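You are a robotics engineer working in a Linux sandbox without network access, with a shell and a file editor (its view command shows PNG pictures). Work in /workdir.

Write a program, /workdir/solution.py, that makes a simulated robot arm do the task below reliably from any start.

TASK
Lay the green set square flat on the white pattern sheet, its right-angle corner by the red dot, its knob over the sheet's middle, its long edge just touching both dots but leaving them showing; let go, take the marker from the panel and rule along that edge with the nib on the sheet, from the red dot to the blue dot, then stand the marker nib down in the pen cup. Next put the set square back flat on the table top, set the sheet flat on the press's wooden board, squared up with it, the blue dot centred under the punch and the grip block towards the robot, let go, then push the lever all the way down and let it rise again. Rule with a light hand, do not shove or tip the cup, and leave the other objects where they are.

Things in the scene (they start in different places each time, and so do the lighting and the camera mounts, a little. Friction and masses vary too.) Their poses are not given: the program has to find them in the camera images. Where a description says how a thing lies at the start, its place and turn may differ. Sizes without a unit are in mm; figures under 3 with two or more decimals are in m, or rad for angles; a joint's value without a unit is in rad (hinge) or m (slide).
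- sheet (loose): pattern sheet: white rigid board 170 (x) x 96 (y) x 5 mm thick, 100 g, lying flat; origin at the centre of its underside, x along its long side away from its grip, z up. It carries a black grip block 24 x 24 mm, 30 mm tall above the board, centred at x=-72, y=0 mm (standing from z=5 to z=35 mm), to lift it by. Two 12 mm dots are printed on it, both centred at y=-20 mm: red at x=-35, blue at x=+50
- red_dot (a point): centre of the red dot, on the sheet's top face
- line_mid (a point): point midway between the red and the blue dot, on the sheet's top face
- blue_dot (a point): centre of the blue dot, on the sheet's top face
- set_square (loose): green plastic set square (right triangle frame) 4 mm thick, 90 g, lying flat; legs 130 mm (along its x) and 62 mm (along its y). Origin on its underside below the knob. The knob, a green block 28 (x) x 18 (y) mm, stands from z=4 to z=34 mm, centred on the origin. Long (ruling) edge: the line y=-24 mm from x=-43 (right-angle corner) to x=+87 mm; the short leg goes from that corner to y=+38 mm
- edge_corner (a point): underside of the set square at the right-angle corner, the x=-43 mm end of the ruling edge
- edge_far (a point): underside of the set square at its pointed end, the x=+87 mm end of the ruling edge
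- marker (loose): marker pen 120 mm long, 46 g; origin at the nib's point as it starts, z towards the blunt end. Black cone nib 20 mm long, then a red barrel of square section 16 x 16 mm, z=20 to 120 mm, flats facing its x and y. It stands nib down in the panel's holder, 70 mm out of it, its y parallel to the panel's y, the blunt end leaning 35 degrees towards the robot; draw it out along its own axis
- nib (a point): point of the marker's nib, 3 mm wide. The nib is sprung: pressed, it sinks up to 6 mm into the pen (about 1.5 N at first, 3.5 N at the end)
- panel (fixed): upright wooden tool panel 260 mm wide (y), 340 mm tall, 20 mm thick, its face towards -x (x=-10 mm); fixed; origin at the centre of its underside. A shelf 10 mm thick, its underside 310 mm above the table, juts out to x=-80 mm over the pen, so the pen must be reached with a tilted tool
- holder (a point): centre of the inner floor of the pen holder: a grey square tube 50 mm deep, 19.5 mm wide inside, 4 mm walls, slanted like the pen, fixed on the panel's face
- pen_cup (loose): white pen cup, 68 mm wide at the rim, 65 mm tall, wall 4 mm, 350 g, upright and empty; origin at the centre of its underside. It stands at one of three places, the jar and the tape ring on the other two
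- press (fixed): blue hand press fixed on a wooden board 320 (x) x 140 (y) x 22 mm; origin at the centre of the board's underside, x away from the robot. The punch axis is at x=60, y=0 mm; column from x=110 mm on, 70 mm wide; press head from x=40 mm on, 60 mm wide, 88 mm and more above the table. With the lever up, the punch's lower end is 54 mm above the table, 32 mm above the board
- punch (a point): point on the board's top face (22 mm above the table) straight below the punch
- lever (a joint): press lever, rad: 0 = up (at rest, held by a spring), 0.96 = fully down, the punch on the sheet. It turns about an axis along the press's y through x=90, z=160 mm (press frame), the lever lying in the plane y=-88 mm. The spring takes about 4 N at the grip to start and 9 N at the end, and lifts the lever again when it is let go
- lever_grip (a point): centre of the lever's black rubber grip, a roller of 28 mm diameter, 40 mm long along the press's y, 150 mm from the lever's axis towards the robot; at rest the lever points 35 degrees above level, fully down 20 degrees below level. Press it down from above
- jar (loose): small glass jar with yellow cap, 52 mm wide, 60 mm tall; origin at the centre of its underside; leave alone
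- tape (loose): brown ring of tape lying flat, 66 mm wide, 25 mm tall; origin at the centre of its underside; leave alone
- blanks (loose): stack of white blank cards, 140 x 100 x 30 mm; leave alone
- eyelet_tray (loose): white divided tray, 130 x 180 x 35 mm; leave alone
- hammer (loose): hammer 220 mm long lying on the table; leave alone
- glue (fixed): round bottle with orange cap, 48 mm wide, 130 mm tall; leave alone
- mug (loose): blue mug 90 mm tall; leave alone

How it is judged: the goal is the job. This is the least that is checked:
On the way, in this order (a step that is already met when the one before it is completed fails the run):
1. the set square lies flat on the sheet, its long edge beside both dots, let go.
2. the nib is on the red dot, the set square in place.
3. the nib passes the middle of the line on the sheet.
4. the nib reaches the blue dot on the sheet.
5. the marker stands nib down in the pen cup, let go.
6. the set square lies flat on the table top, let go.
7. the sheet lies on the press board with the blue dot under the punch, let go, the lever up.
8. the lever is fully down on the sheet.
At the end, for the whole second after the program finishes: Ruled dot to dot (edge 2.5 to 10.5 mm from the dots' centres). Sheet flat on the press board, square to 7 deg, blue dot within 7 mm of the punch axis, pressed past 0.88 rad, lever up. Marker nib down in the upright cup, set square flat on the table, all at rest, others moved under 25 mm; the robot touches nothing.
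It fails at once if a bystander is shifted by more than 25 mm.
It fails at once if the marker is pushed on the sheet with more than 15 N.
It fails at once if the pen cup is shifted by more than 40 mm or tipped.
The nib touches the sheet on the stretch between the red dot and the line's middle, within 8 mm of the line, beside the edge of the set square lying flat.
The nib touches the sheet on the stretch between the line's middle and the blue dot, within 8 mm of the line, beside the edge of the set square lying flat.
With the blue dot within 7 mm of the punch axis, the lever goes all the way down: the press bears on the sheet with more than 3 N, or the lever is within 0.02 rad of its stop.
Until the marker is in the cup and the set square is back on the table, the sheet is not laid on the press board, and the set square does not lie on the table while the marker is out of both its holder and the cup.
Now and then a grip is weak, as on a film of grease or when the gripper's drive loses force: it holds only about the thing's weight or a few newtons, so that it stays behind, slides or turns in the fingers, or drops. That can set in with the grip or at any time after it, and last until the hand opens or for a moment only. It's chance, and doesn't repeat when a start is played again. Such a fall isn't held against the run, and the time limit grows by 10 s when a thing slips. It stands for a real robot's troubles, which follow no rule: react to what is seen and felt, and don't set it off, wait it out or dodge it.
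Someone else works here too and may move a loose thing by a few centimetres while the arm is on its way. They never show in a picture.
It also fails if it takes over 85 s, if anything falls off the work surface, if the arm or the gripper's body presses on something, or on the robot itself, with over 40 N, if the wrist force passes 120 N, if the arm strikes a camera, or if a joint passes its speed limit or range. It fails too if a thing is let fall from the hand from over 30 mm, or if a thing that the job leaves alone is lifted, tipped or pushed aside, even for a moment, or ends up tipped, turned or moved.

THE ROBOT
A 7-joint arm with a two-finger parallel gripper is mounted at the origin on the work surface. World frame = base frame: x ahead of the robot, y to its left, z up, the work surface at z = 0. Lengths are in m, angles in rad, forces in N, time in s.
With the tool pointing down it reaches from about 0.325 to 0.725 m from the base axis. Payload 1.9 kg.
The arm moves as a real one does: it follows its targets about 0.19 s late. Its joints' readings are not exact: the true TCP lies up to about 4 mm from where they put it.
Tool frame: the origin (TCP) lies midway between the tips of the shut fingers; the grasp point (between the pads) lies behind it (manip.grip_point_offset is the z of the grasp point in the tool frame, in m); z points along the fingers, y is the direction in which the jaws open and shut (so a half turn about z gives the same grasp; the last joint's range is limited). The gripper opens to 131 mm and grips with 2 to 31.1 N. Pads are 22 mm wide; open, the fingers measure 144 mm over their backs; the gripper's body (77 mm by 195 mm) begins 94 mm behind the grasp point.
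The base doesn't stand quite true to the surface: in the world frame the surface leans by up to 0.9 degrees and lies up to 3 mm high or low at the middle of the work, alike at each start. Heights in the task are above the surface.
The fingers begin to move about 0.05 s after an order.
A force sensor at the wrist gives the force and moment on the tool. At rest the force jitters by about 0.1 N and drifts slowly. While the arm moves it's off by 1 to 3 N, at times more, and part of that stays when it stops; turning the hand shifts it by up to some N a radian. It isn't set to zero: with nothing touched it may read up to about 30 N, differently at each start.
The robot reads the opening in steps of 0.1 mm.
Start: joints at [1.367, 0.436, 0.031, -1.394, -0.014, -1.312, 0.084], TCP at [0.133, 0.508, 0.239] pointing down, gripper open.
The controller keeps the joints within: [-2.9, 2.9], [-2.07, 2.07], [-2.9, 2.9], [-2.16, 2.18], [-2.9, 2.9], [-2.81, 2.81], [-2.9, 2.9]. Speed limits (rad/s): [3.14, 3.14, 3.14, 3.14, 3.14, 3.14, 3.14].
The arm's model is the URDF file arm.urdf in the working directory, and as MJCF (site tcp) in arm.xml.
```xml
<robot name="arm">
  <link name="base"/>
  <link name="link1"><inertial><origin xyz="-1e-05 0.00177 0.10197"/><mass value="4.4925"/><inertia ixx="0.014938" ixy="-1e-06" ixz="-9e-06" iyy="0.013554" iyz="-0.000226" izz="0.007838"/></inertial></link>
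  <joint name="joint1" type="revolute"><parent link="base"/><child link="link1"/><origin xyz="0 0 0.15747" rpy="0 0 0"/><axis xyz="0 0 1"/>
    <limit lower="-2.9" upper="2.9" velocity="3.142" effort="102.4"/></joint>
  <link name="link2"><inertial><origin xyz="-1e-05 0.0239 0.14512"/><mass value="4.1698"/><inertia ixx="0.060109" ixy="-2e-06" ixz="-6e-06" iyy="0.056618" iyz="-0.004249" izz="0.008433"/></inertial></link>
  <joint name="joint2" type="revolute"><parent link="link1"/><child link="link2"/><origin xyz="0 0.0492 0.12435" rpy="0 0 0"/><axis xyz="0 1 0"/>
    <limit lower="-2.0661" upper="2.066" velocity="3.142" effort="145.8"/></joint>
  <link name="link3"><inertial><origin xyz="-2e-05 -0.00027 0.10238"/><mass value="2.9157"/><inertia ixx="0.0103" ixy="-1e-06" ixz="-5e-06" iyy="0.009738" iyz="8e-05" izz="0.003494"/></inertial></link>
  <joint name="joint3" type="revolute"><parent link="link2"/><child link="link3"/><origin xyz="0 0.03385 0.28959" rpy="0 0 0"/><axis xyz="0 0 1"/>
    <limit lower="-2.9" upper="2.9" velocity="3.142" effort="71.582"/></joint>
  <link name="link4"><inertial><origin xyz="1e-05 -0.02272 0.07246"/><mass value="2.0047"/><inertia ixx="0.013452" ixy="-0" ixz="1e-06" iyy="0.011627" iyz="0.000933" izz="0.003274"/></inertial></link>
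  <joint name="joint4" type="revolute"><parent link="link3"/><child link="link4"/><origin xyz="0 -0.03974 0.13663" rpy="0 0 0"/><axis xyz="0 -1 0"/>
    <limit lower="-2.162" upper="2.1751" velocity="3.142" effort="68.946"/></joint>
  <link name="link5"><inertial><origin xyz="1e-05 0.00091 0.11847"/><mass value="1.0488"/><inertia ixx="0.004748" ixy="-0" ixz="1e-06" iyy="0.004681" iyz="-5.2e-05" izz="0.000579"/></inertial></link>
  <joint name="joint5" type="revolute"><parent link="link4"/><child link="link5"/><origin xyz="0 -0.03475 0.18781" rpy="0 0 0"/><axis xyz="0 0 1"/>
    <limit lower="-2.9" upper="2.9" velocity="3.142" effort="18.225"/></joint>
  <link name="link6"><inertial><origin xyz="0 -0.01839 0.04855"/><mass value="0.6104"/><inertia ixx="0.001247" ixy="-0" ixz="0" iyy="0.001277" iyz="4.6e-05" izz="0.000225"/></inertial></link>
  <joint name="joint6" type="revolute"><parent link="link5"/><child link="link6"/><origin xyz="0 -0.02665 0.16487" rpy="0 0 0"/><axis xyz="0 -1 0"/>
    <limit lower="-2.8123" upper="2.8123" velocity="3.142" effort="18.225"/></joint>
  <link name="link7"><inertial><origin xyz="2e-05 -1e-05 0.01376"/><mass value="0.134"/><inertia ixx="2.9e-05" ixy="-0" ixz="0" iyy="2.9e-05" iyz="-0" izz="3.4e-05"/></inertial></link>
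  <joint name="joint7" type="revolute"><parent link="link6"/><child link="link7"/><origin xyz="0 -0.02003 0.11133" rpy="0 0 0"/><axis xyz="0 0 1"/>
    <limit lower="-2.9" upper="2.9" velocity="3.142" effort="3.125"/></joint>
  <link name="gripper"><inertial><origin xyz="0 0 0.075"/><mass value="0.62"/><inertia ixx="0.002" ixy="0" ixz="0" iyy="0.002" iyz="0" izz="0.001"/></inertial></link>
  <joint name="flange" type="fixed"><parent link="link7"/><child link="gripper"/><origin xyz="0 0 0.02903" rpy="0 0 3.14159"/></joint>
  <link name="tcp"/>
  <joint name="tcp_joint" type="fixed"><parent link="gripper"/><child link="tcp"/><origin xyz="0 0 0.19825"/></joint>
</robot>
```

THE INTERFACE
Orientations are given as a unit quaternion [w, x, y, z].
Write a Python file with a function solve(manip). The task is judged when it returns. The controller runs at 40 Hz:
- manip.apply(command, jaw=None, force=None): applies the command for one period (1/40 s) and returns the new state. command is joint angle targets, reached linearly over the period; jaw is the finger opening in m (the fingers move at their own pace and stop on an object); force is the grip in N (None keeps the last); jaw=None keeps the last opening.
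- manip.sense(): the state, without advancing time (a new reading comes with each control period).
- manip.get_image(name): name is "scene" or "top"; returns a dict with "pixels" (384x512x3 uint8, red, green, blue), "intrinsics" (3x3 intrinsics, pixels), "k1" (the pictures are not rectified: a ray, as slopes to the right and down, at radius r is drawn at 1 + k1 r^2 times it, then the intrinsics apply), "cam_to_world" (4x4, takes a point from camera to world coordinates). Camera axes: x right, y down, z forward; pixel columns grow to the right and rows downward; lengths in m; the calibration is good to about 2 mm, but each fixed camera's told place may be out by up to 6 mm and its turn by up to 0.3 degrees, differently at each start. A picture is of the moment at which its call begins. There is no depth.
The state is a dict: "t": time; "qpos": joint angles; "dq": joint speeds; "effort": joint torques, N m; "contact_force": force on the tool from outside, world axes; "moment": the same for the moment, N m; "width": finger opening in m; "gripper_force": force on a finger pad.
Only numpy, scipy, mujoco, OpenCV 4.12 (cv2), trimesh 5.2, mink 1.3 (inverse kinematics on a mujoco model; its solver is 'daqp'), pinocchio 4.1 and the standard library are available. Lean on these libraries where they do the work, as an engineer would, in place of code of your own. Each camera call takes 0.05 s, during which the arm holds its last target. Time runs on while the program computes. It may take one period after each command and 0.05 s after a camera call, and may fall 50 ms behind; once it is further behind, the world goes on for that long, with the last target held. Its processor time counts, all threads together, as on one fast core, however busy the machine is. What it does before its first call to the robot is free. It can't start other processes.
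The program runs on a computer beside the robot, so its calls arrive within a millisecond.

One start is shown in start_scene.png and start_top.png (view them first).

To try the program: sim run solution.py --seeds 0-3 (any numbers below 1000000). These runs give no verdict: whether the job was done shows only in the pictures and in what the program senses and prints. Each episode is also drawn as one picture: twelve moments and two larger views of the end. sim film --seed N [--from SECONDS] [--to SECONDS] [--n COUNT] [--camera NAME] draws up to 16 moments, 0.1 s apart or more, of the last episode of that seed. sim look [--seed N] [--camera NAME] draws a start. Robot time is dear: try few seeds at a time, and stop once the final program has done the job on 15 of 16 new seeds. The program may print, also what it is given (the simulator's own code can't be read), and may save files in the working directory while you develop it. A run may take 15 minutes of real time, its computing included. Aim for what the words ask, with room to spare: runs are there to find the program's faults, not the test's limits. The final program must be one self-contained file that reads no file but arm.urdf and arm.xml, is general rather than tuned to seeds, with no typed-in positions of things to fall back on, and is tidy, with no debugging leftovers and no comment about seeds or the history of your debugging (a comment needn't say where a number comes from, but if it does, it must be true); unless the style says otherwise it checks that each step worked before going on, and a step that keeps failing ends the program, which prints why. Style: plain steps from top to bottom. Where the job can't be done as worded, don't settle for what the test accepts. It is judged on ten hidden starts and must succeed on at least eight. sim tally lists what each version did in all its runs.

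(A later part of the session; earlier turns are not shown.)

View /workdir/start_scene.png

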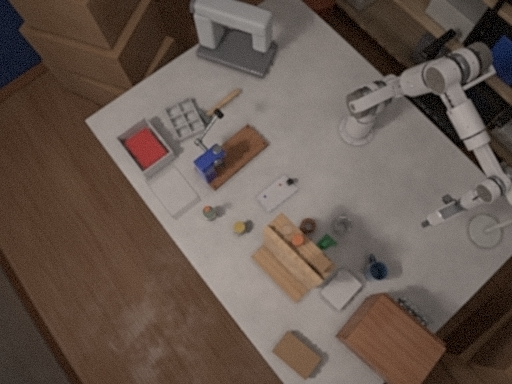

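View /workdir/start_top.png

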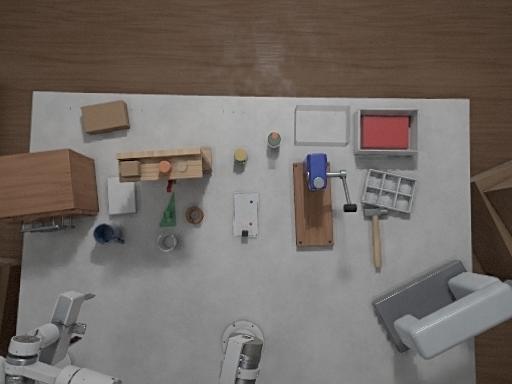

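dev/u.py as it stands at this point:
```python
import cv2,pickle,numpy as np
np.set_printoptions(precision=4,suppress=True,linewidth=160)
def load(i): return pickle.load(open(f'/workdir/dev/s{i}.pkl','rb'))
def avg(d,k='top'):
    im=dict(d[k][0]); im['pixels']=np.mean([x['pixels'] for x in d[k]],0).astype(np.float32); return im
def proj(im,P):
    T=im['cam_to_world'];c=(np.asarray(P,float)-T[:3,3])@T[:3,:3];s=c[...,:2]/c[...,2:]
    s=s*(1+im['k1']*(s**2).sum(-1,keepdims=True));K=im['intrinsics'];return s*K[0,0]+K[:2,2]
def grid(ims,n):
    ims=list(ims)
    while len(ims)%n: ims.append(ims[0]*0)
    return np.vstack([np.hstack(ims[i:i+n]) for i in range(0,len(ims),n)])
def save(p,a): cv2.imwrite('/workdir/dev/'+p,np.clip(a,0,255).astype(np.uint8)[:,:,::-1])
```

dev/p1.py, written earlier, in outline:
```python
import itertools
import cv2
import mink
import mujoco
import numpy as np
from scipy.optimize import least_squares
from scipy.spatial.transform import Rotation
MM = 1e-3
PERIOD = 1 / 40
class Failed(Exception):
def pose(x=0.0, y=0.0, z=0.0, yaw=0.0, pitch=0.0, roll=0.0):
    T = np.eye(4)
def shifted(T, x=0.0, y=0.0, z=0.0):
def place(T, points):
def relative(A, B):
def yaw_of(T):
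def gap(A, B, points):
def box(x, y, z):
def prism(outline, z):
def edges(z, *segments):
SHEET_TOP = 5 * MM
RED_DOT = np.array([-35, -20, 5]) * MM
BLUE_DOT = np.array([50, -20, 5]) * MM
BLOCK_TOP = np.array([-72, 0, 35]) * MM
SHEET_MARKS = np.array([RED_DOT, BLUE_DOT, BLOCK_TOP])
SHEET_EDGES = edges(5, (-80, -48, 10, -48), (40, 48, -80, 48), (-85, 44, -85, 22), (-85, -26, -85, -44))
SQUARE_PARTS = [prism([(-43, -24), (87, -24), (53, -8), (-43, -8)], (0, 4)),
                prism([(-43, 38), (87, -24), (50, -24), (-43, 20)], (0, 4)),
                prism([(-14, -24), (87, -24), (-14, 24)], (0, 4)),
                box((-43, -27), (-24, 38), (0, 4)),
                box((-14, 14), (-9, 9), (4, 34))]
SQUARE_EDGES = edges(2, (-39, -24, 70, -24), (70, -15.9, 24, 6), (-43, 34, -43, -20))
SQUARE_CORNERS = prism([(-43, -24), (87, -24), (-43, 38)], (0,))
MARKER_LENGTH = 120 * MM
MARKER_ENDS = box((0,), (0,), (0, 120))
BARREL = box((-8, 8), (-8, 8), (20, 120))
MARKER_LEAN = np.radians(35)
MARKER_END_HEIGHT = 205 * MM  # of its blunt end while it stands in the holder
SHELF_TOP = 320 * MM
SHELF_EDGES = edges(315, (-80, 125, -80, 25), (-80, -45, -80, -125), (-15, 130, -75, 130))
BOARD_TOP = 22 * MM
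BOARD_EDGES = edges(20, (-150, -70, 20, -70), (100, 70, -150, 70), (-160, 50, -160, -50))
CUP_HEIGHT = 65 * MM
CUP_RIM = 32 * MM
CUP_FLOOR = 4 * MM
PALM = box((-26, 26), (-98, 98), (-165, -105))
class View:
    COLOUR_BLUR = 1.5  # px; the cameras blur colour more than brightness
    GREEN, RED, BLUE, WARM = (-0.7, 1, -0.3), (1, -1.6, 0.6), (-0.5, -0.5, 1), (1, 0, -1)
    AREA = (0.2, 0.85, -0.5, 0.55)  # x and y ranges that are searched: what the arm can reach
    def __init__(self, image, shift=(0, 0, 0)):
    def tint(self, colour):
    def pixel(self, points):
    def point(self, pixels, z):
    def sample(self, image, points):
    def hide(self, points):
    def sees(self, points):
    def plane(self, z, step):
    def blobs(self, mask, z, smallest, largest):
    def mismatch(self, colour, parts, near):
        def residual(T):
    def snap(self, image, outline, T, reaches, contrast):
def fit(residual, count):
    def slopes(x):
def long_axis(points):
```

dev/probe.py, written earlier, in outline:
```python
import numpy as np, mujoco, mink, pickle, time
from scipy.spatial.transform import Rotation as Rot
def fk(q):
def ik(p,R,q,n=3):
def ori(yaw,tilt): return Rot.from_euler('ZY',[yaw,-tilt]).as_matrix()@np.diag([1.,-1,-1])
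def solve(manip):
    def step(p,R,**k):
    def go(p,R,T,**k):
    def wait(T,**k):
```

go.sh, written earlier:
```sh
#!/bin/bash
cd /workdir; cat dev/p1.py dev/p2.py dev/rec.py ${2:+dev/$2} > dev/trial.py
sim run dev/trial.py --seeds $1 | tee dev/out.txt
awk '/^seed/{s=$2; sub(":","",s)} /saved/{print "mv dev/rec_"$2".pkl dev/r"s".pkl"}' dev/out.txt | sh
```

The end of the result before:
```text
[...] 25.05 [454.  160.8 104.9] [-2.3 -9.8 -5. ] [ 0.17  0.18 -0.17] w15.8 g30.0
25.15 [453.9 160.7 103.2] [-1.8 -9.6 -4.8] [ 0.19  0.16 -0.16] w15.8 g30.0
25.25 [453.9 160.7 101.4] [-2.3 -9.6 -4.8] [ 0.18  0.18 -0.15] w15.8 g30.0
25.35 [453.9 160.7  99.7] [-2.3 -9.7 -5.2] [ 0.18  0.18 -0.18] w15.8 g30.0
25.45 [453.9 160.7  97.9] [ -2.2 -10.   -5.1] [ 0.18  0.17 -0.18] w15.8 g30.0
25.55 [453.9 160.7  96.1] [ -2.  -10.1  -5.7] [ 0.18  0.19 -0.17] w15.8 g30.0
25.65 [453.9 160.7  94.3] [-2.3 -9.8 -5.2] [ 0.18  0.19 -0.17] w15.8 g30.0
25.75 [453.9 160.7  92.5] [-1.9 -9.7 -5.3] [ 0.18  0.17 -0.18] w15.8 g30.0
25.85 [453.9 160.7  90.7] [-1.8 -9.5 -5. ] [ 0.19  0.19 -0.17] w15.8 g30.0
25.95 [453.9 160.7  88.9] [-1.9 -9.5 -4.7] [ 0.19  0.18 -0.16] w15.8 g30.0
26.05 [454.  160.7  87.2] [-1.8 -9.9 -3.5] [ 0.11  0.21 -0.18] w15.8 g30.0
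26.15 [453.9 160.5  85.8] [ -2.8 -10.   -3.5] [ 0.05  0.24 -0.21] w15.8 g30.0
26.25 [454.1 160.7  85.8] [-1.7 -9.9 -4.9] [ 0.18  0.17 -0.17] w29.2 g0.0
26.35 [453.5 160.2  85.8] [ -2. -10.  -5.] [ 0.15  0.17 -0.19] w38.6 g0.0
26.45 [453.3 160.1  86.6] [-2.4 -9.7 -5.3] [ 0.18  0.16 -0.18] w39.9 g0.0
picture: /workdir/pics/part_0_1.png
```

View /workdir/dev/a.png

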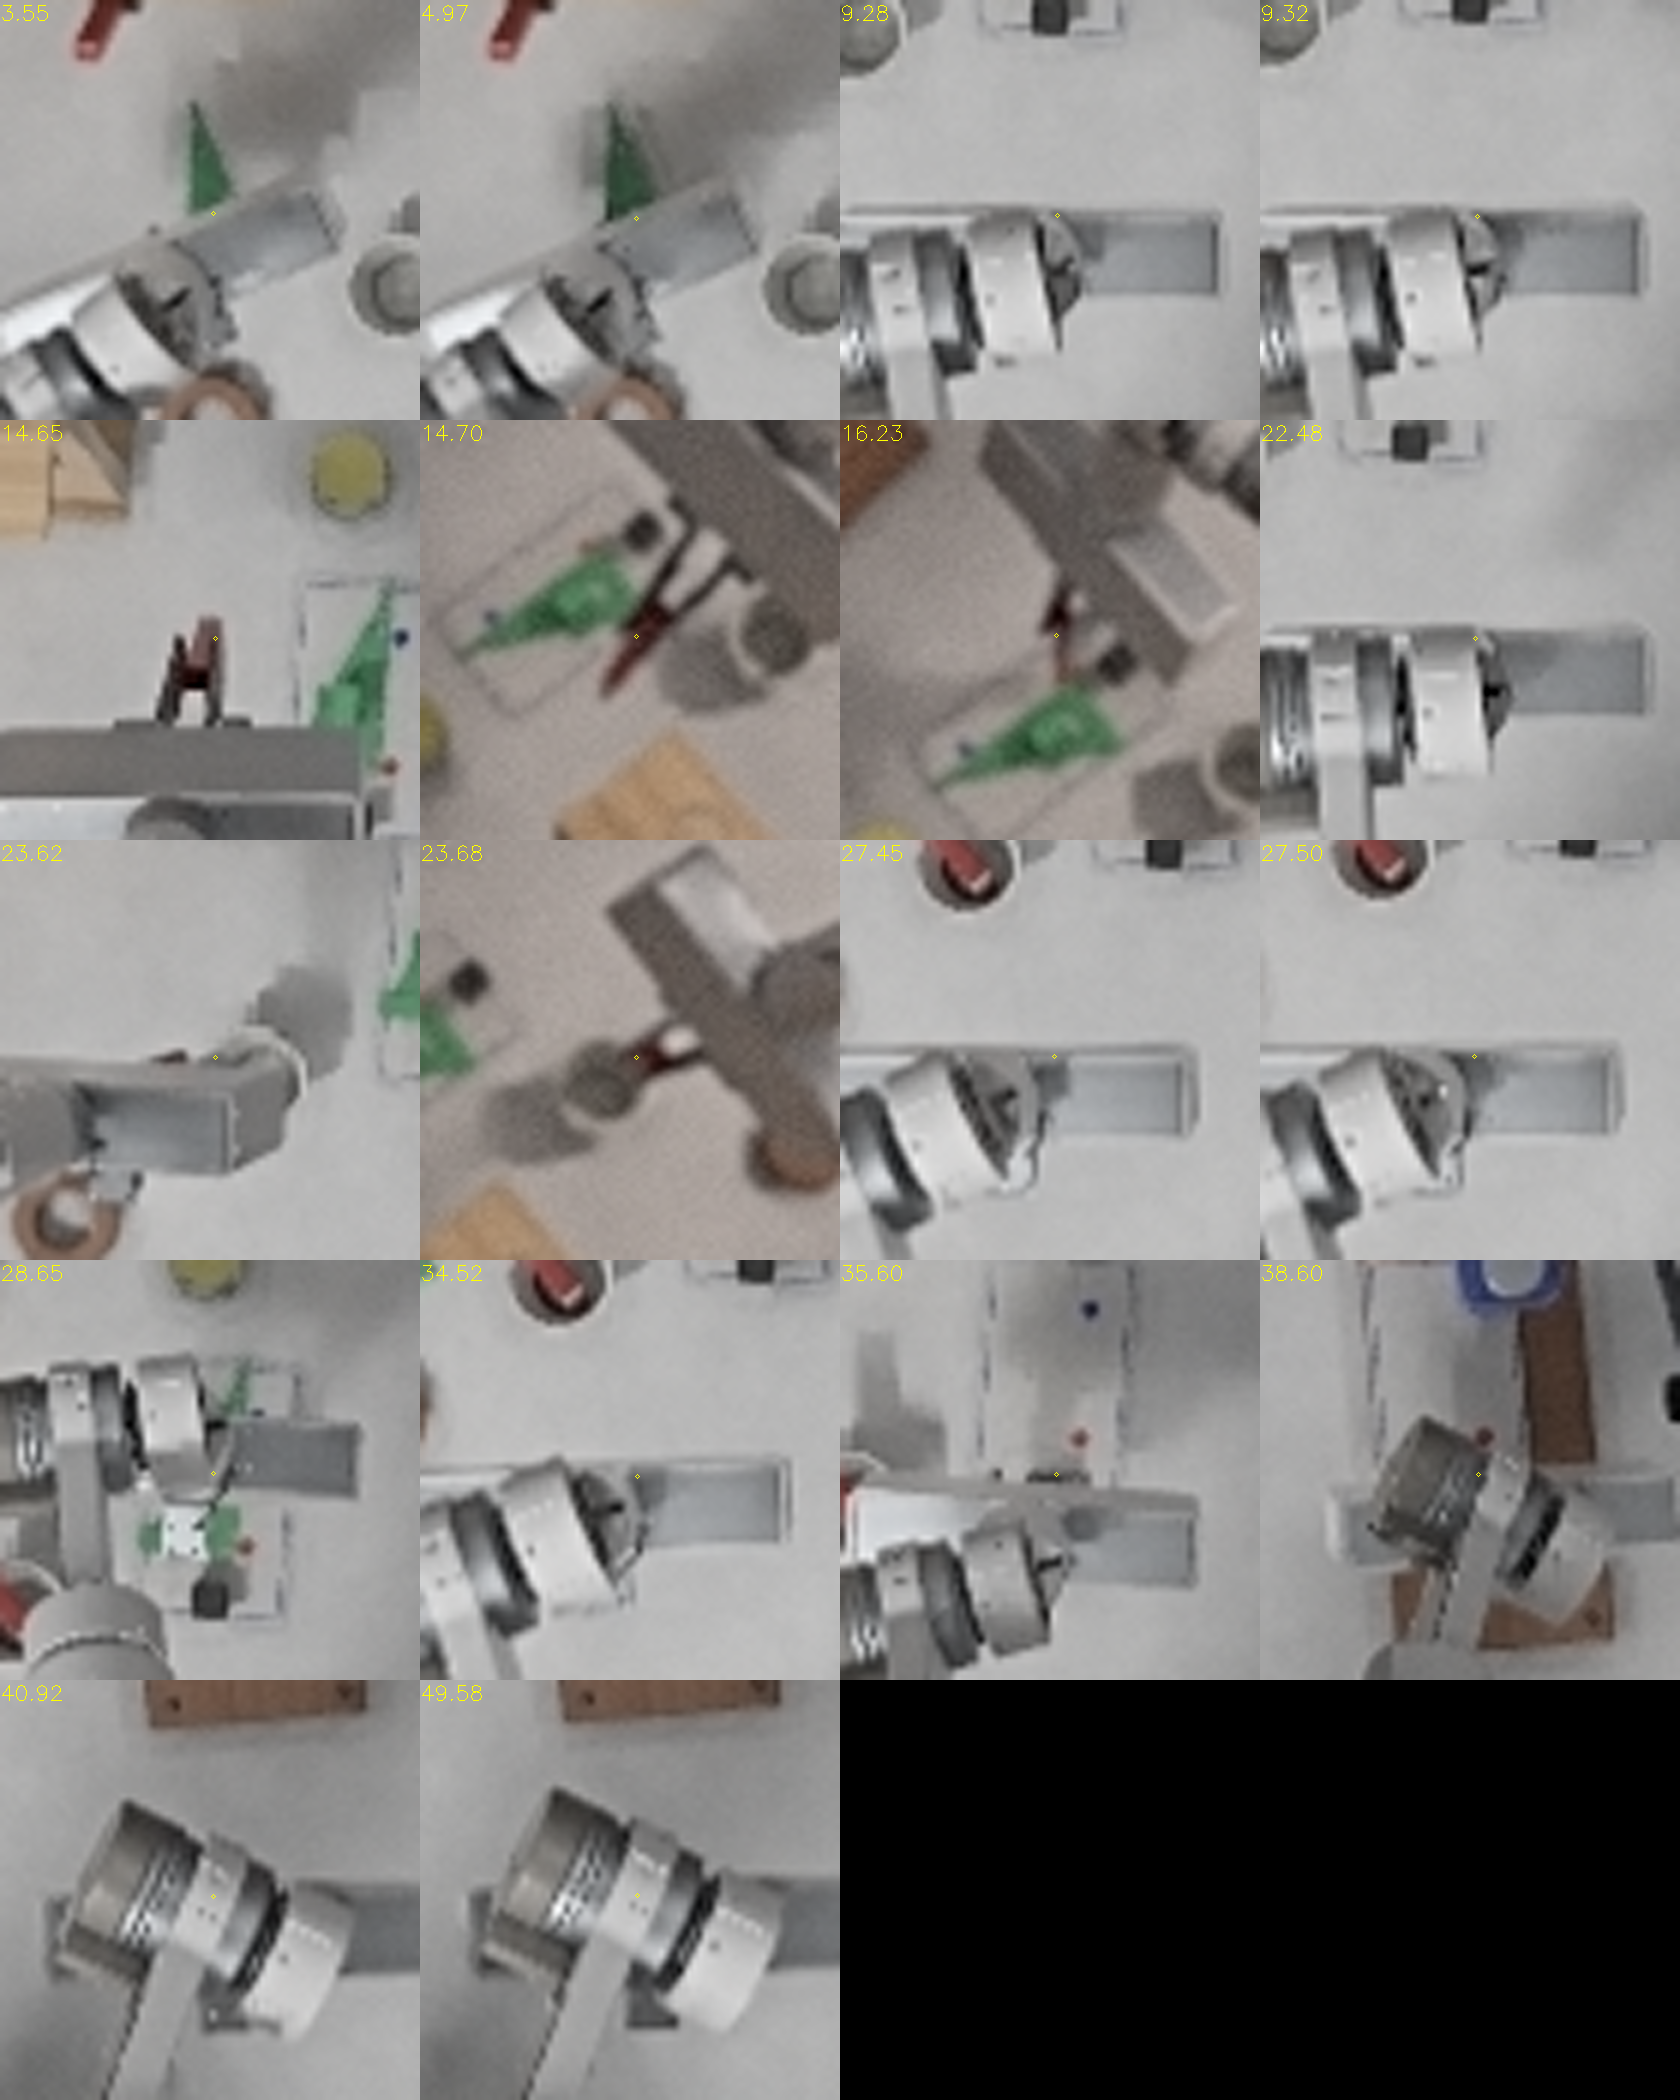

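```bash
cd /workdir/dev; cat > x1.py <<'E'
def _solve(manip):
    arm=Arm(manip); bench=Bench(arm)
    for s in (survey,match_camera_to_arm,lay_square_on_sheet,take_marker): attempt(s,arm,bench)
    load=place(arm.held, MARKER_AXIS)
    arm.travel(bench.show_pose,bench.obstacles(),load)
    for T in (pose(.66,-.06,.3,pitch=-1.3)@DOWN, pose(.5,-.06,.3,pitch=-.2)@DOWN, pose(.42,-.06,.3,roll=-1.2)@pose(pitch=-.2)@DOWN,pose(.5,-.06,.3,pitch=-.2)@DOWN):
        arm.move(T,pace=.7); arm.settle(); bench.look(); bench.look('scene'); dbg('show',arm.tool@arm.held,arm.state['gripper_force'])
    T=bench.sheet@pose(0,-.038,.005)@np.linalg.inv(arm.held)
    arm.move(shifted(T,z=.05),shifted(T,z=.008)); arm.touch_down(.025,1.); dbg('bare sheet',arm.tool@arm.held)
    arm.move(shifted(T,z=.05))
    rule_line(arm,bench)
E
./go.sh 1 x1.py; cat > t3.py <<'E'
from u import *; from p1 import *
import sys
from probe import fk
log,ims,notes=pickle.load(open(f'r{sys.argv[1]}.pkl','rb'))
tips=[a for t,a in notes if a[0]=='tips'][0][1]; sh=np.r_[-np.median(tips,0)*1e-3,0]
o=[]
for t,a in notes:
  if a[0]=='show':
    n,s,im=[x for x in ims if x[0]=='top' and x[1]['t']<t][-1]; V=View(im,sh); M=a[1]
    p,R=fk(s['qpos']);T=np.eye(4);T[:3,:3]=R;T[:3,3]=p
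    u,v=V.pixel(p).astype(int)-40
    x=cv2.resize(im['pixels'][v:v+80,u:u+80],None,fx=10,fy=10,interpolation=cv2.INTER_CUBIC)
    for P,c in((place(M,np.vstack([BARREL,[0,0,0]])),(255,255,0)),(place(T,box((-11,11),(-8,8),(0,-23))),(0,255,255))):
      for w in V.pixel(P): cv2.circle(x,tuple(((w-(u,v)+.5)*10).astype(int)),2,c,-1)
    o.append(x)
save('a.png',grid(o[::2],2))
E
python3 t3.py 1
```

View /workdir/dev/a.png

```text
seed 1: ran (37.55 s)
  peaks (forces smoothed over 0.04 s; joint_speed as a share of its limit): {'wrist_N': 11.5, 'joint_speed': 0.66}
  printed:
    0.00 == survey
    0.10 == match_camera_to_arm
    2.42 tips [array([-9.6,  9.7]), array([-10.6,   9.8]), array([-10.5,  10.2]), array([-10.5,  10.1]), array([-9.5,  9.3])] <550.0 100.0 190.0 | 0.0 -34.4 180.0>
    2.42 == lay_square_on_sheet
    3.52 again <0.7 -1.6 0.0 | 1.3 0.0 0.0>
    4.95 sheet <529.2 12.3 0.0 | -5.4 0.0 0.0>
    7.78 down <531.2 22.4 5.9 | -5.4 -0.2 0.0>
    9.28 dots [-36.39  48.61] [5.24 5.64] <529.4 13.5 0.0 | -5.1 0.0 0.0> <531.5 22.8 5.0 | -4.8 0.0 0.0>
    9.28 == take_marker
    9.32 marker <-101.6 1.5 205.0 | 0.0 -35.0 0.0>
    12.32 gripped 0.200 [0.02 0.14 0.39]
    13.53 give [0. 0. 0.]
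    17.57 show <743.4 -59.9 256.3 | 0.0 -62.9 -0.0> 29.980
    20.60 show <497.1 -60.1 207.1 | -0.0 0.0 0.1> 29.980
    23.07 show <418.0 -146.3 265.9 | 0.0 -0.0 -68.7> 29.982
    25.48 show <497.4 -60.4 207.5 | 0.0 -0.0 -0.0> 29.980
    28.05 bare sheet <526.3 -24.3 0.7 | -5.1 -0.0 0.0>
    29.57 inhand <-3.8 2.7 0.0 | 0.0 0.0 0.0> 0.113
    32.83 nib <492.0 -3.5 0.8 | -4.8 -0.0 0.0>
    33.25   f [-0.79 -0.01  2.38]
    33.50   f [-0.72  0.06  2.35]
    33.75   f [-1.2   0.29  2.48]
    34.00   f [-1.32 -0.38  2.2 ]
    34.25   f [-1.65 -0.12  2.25]
    34.50   f [-1.01  0.1   1.97]
    34.75   f [-1.41 -0.42  2.24]
    35.00   f [-1.16 -0.61  2.33]
    35.25   f [-1.41 -0.53  2.12]
    35.50   f [-0.99  0.23  2.56]
    35.75   f [-1.13 -0.02  2.39]
    saved 39986721
seed 1 drawn, picture: /workdir/pics/film_18_1.png
1 run
```

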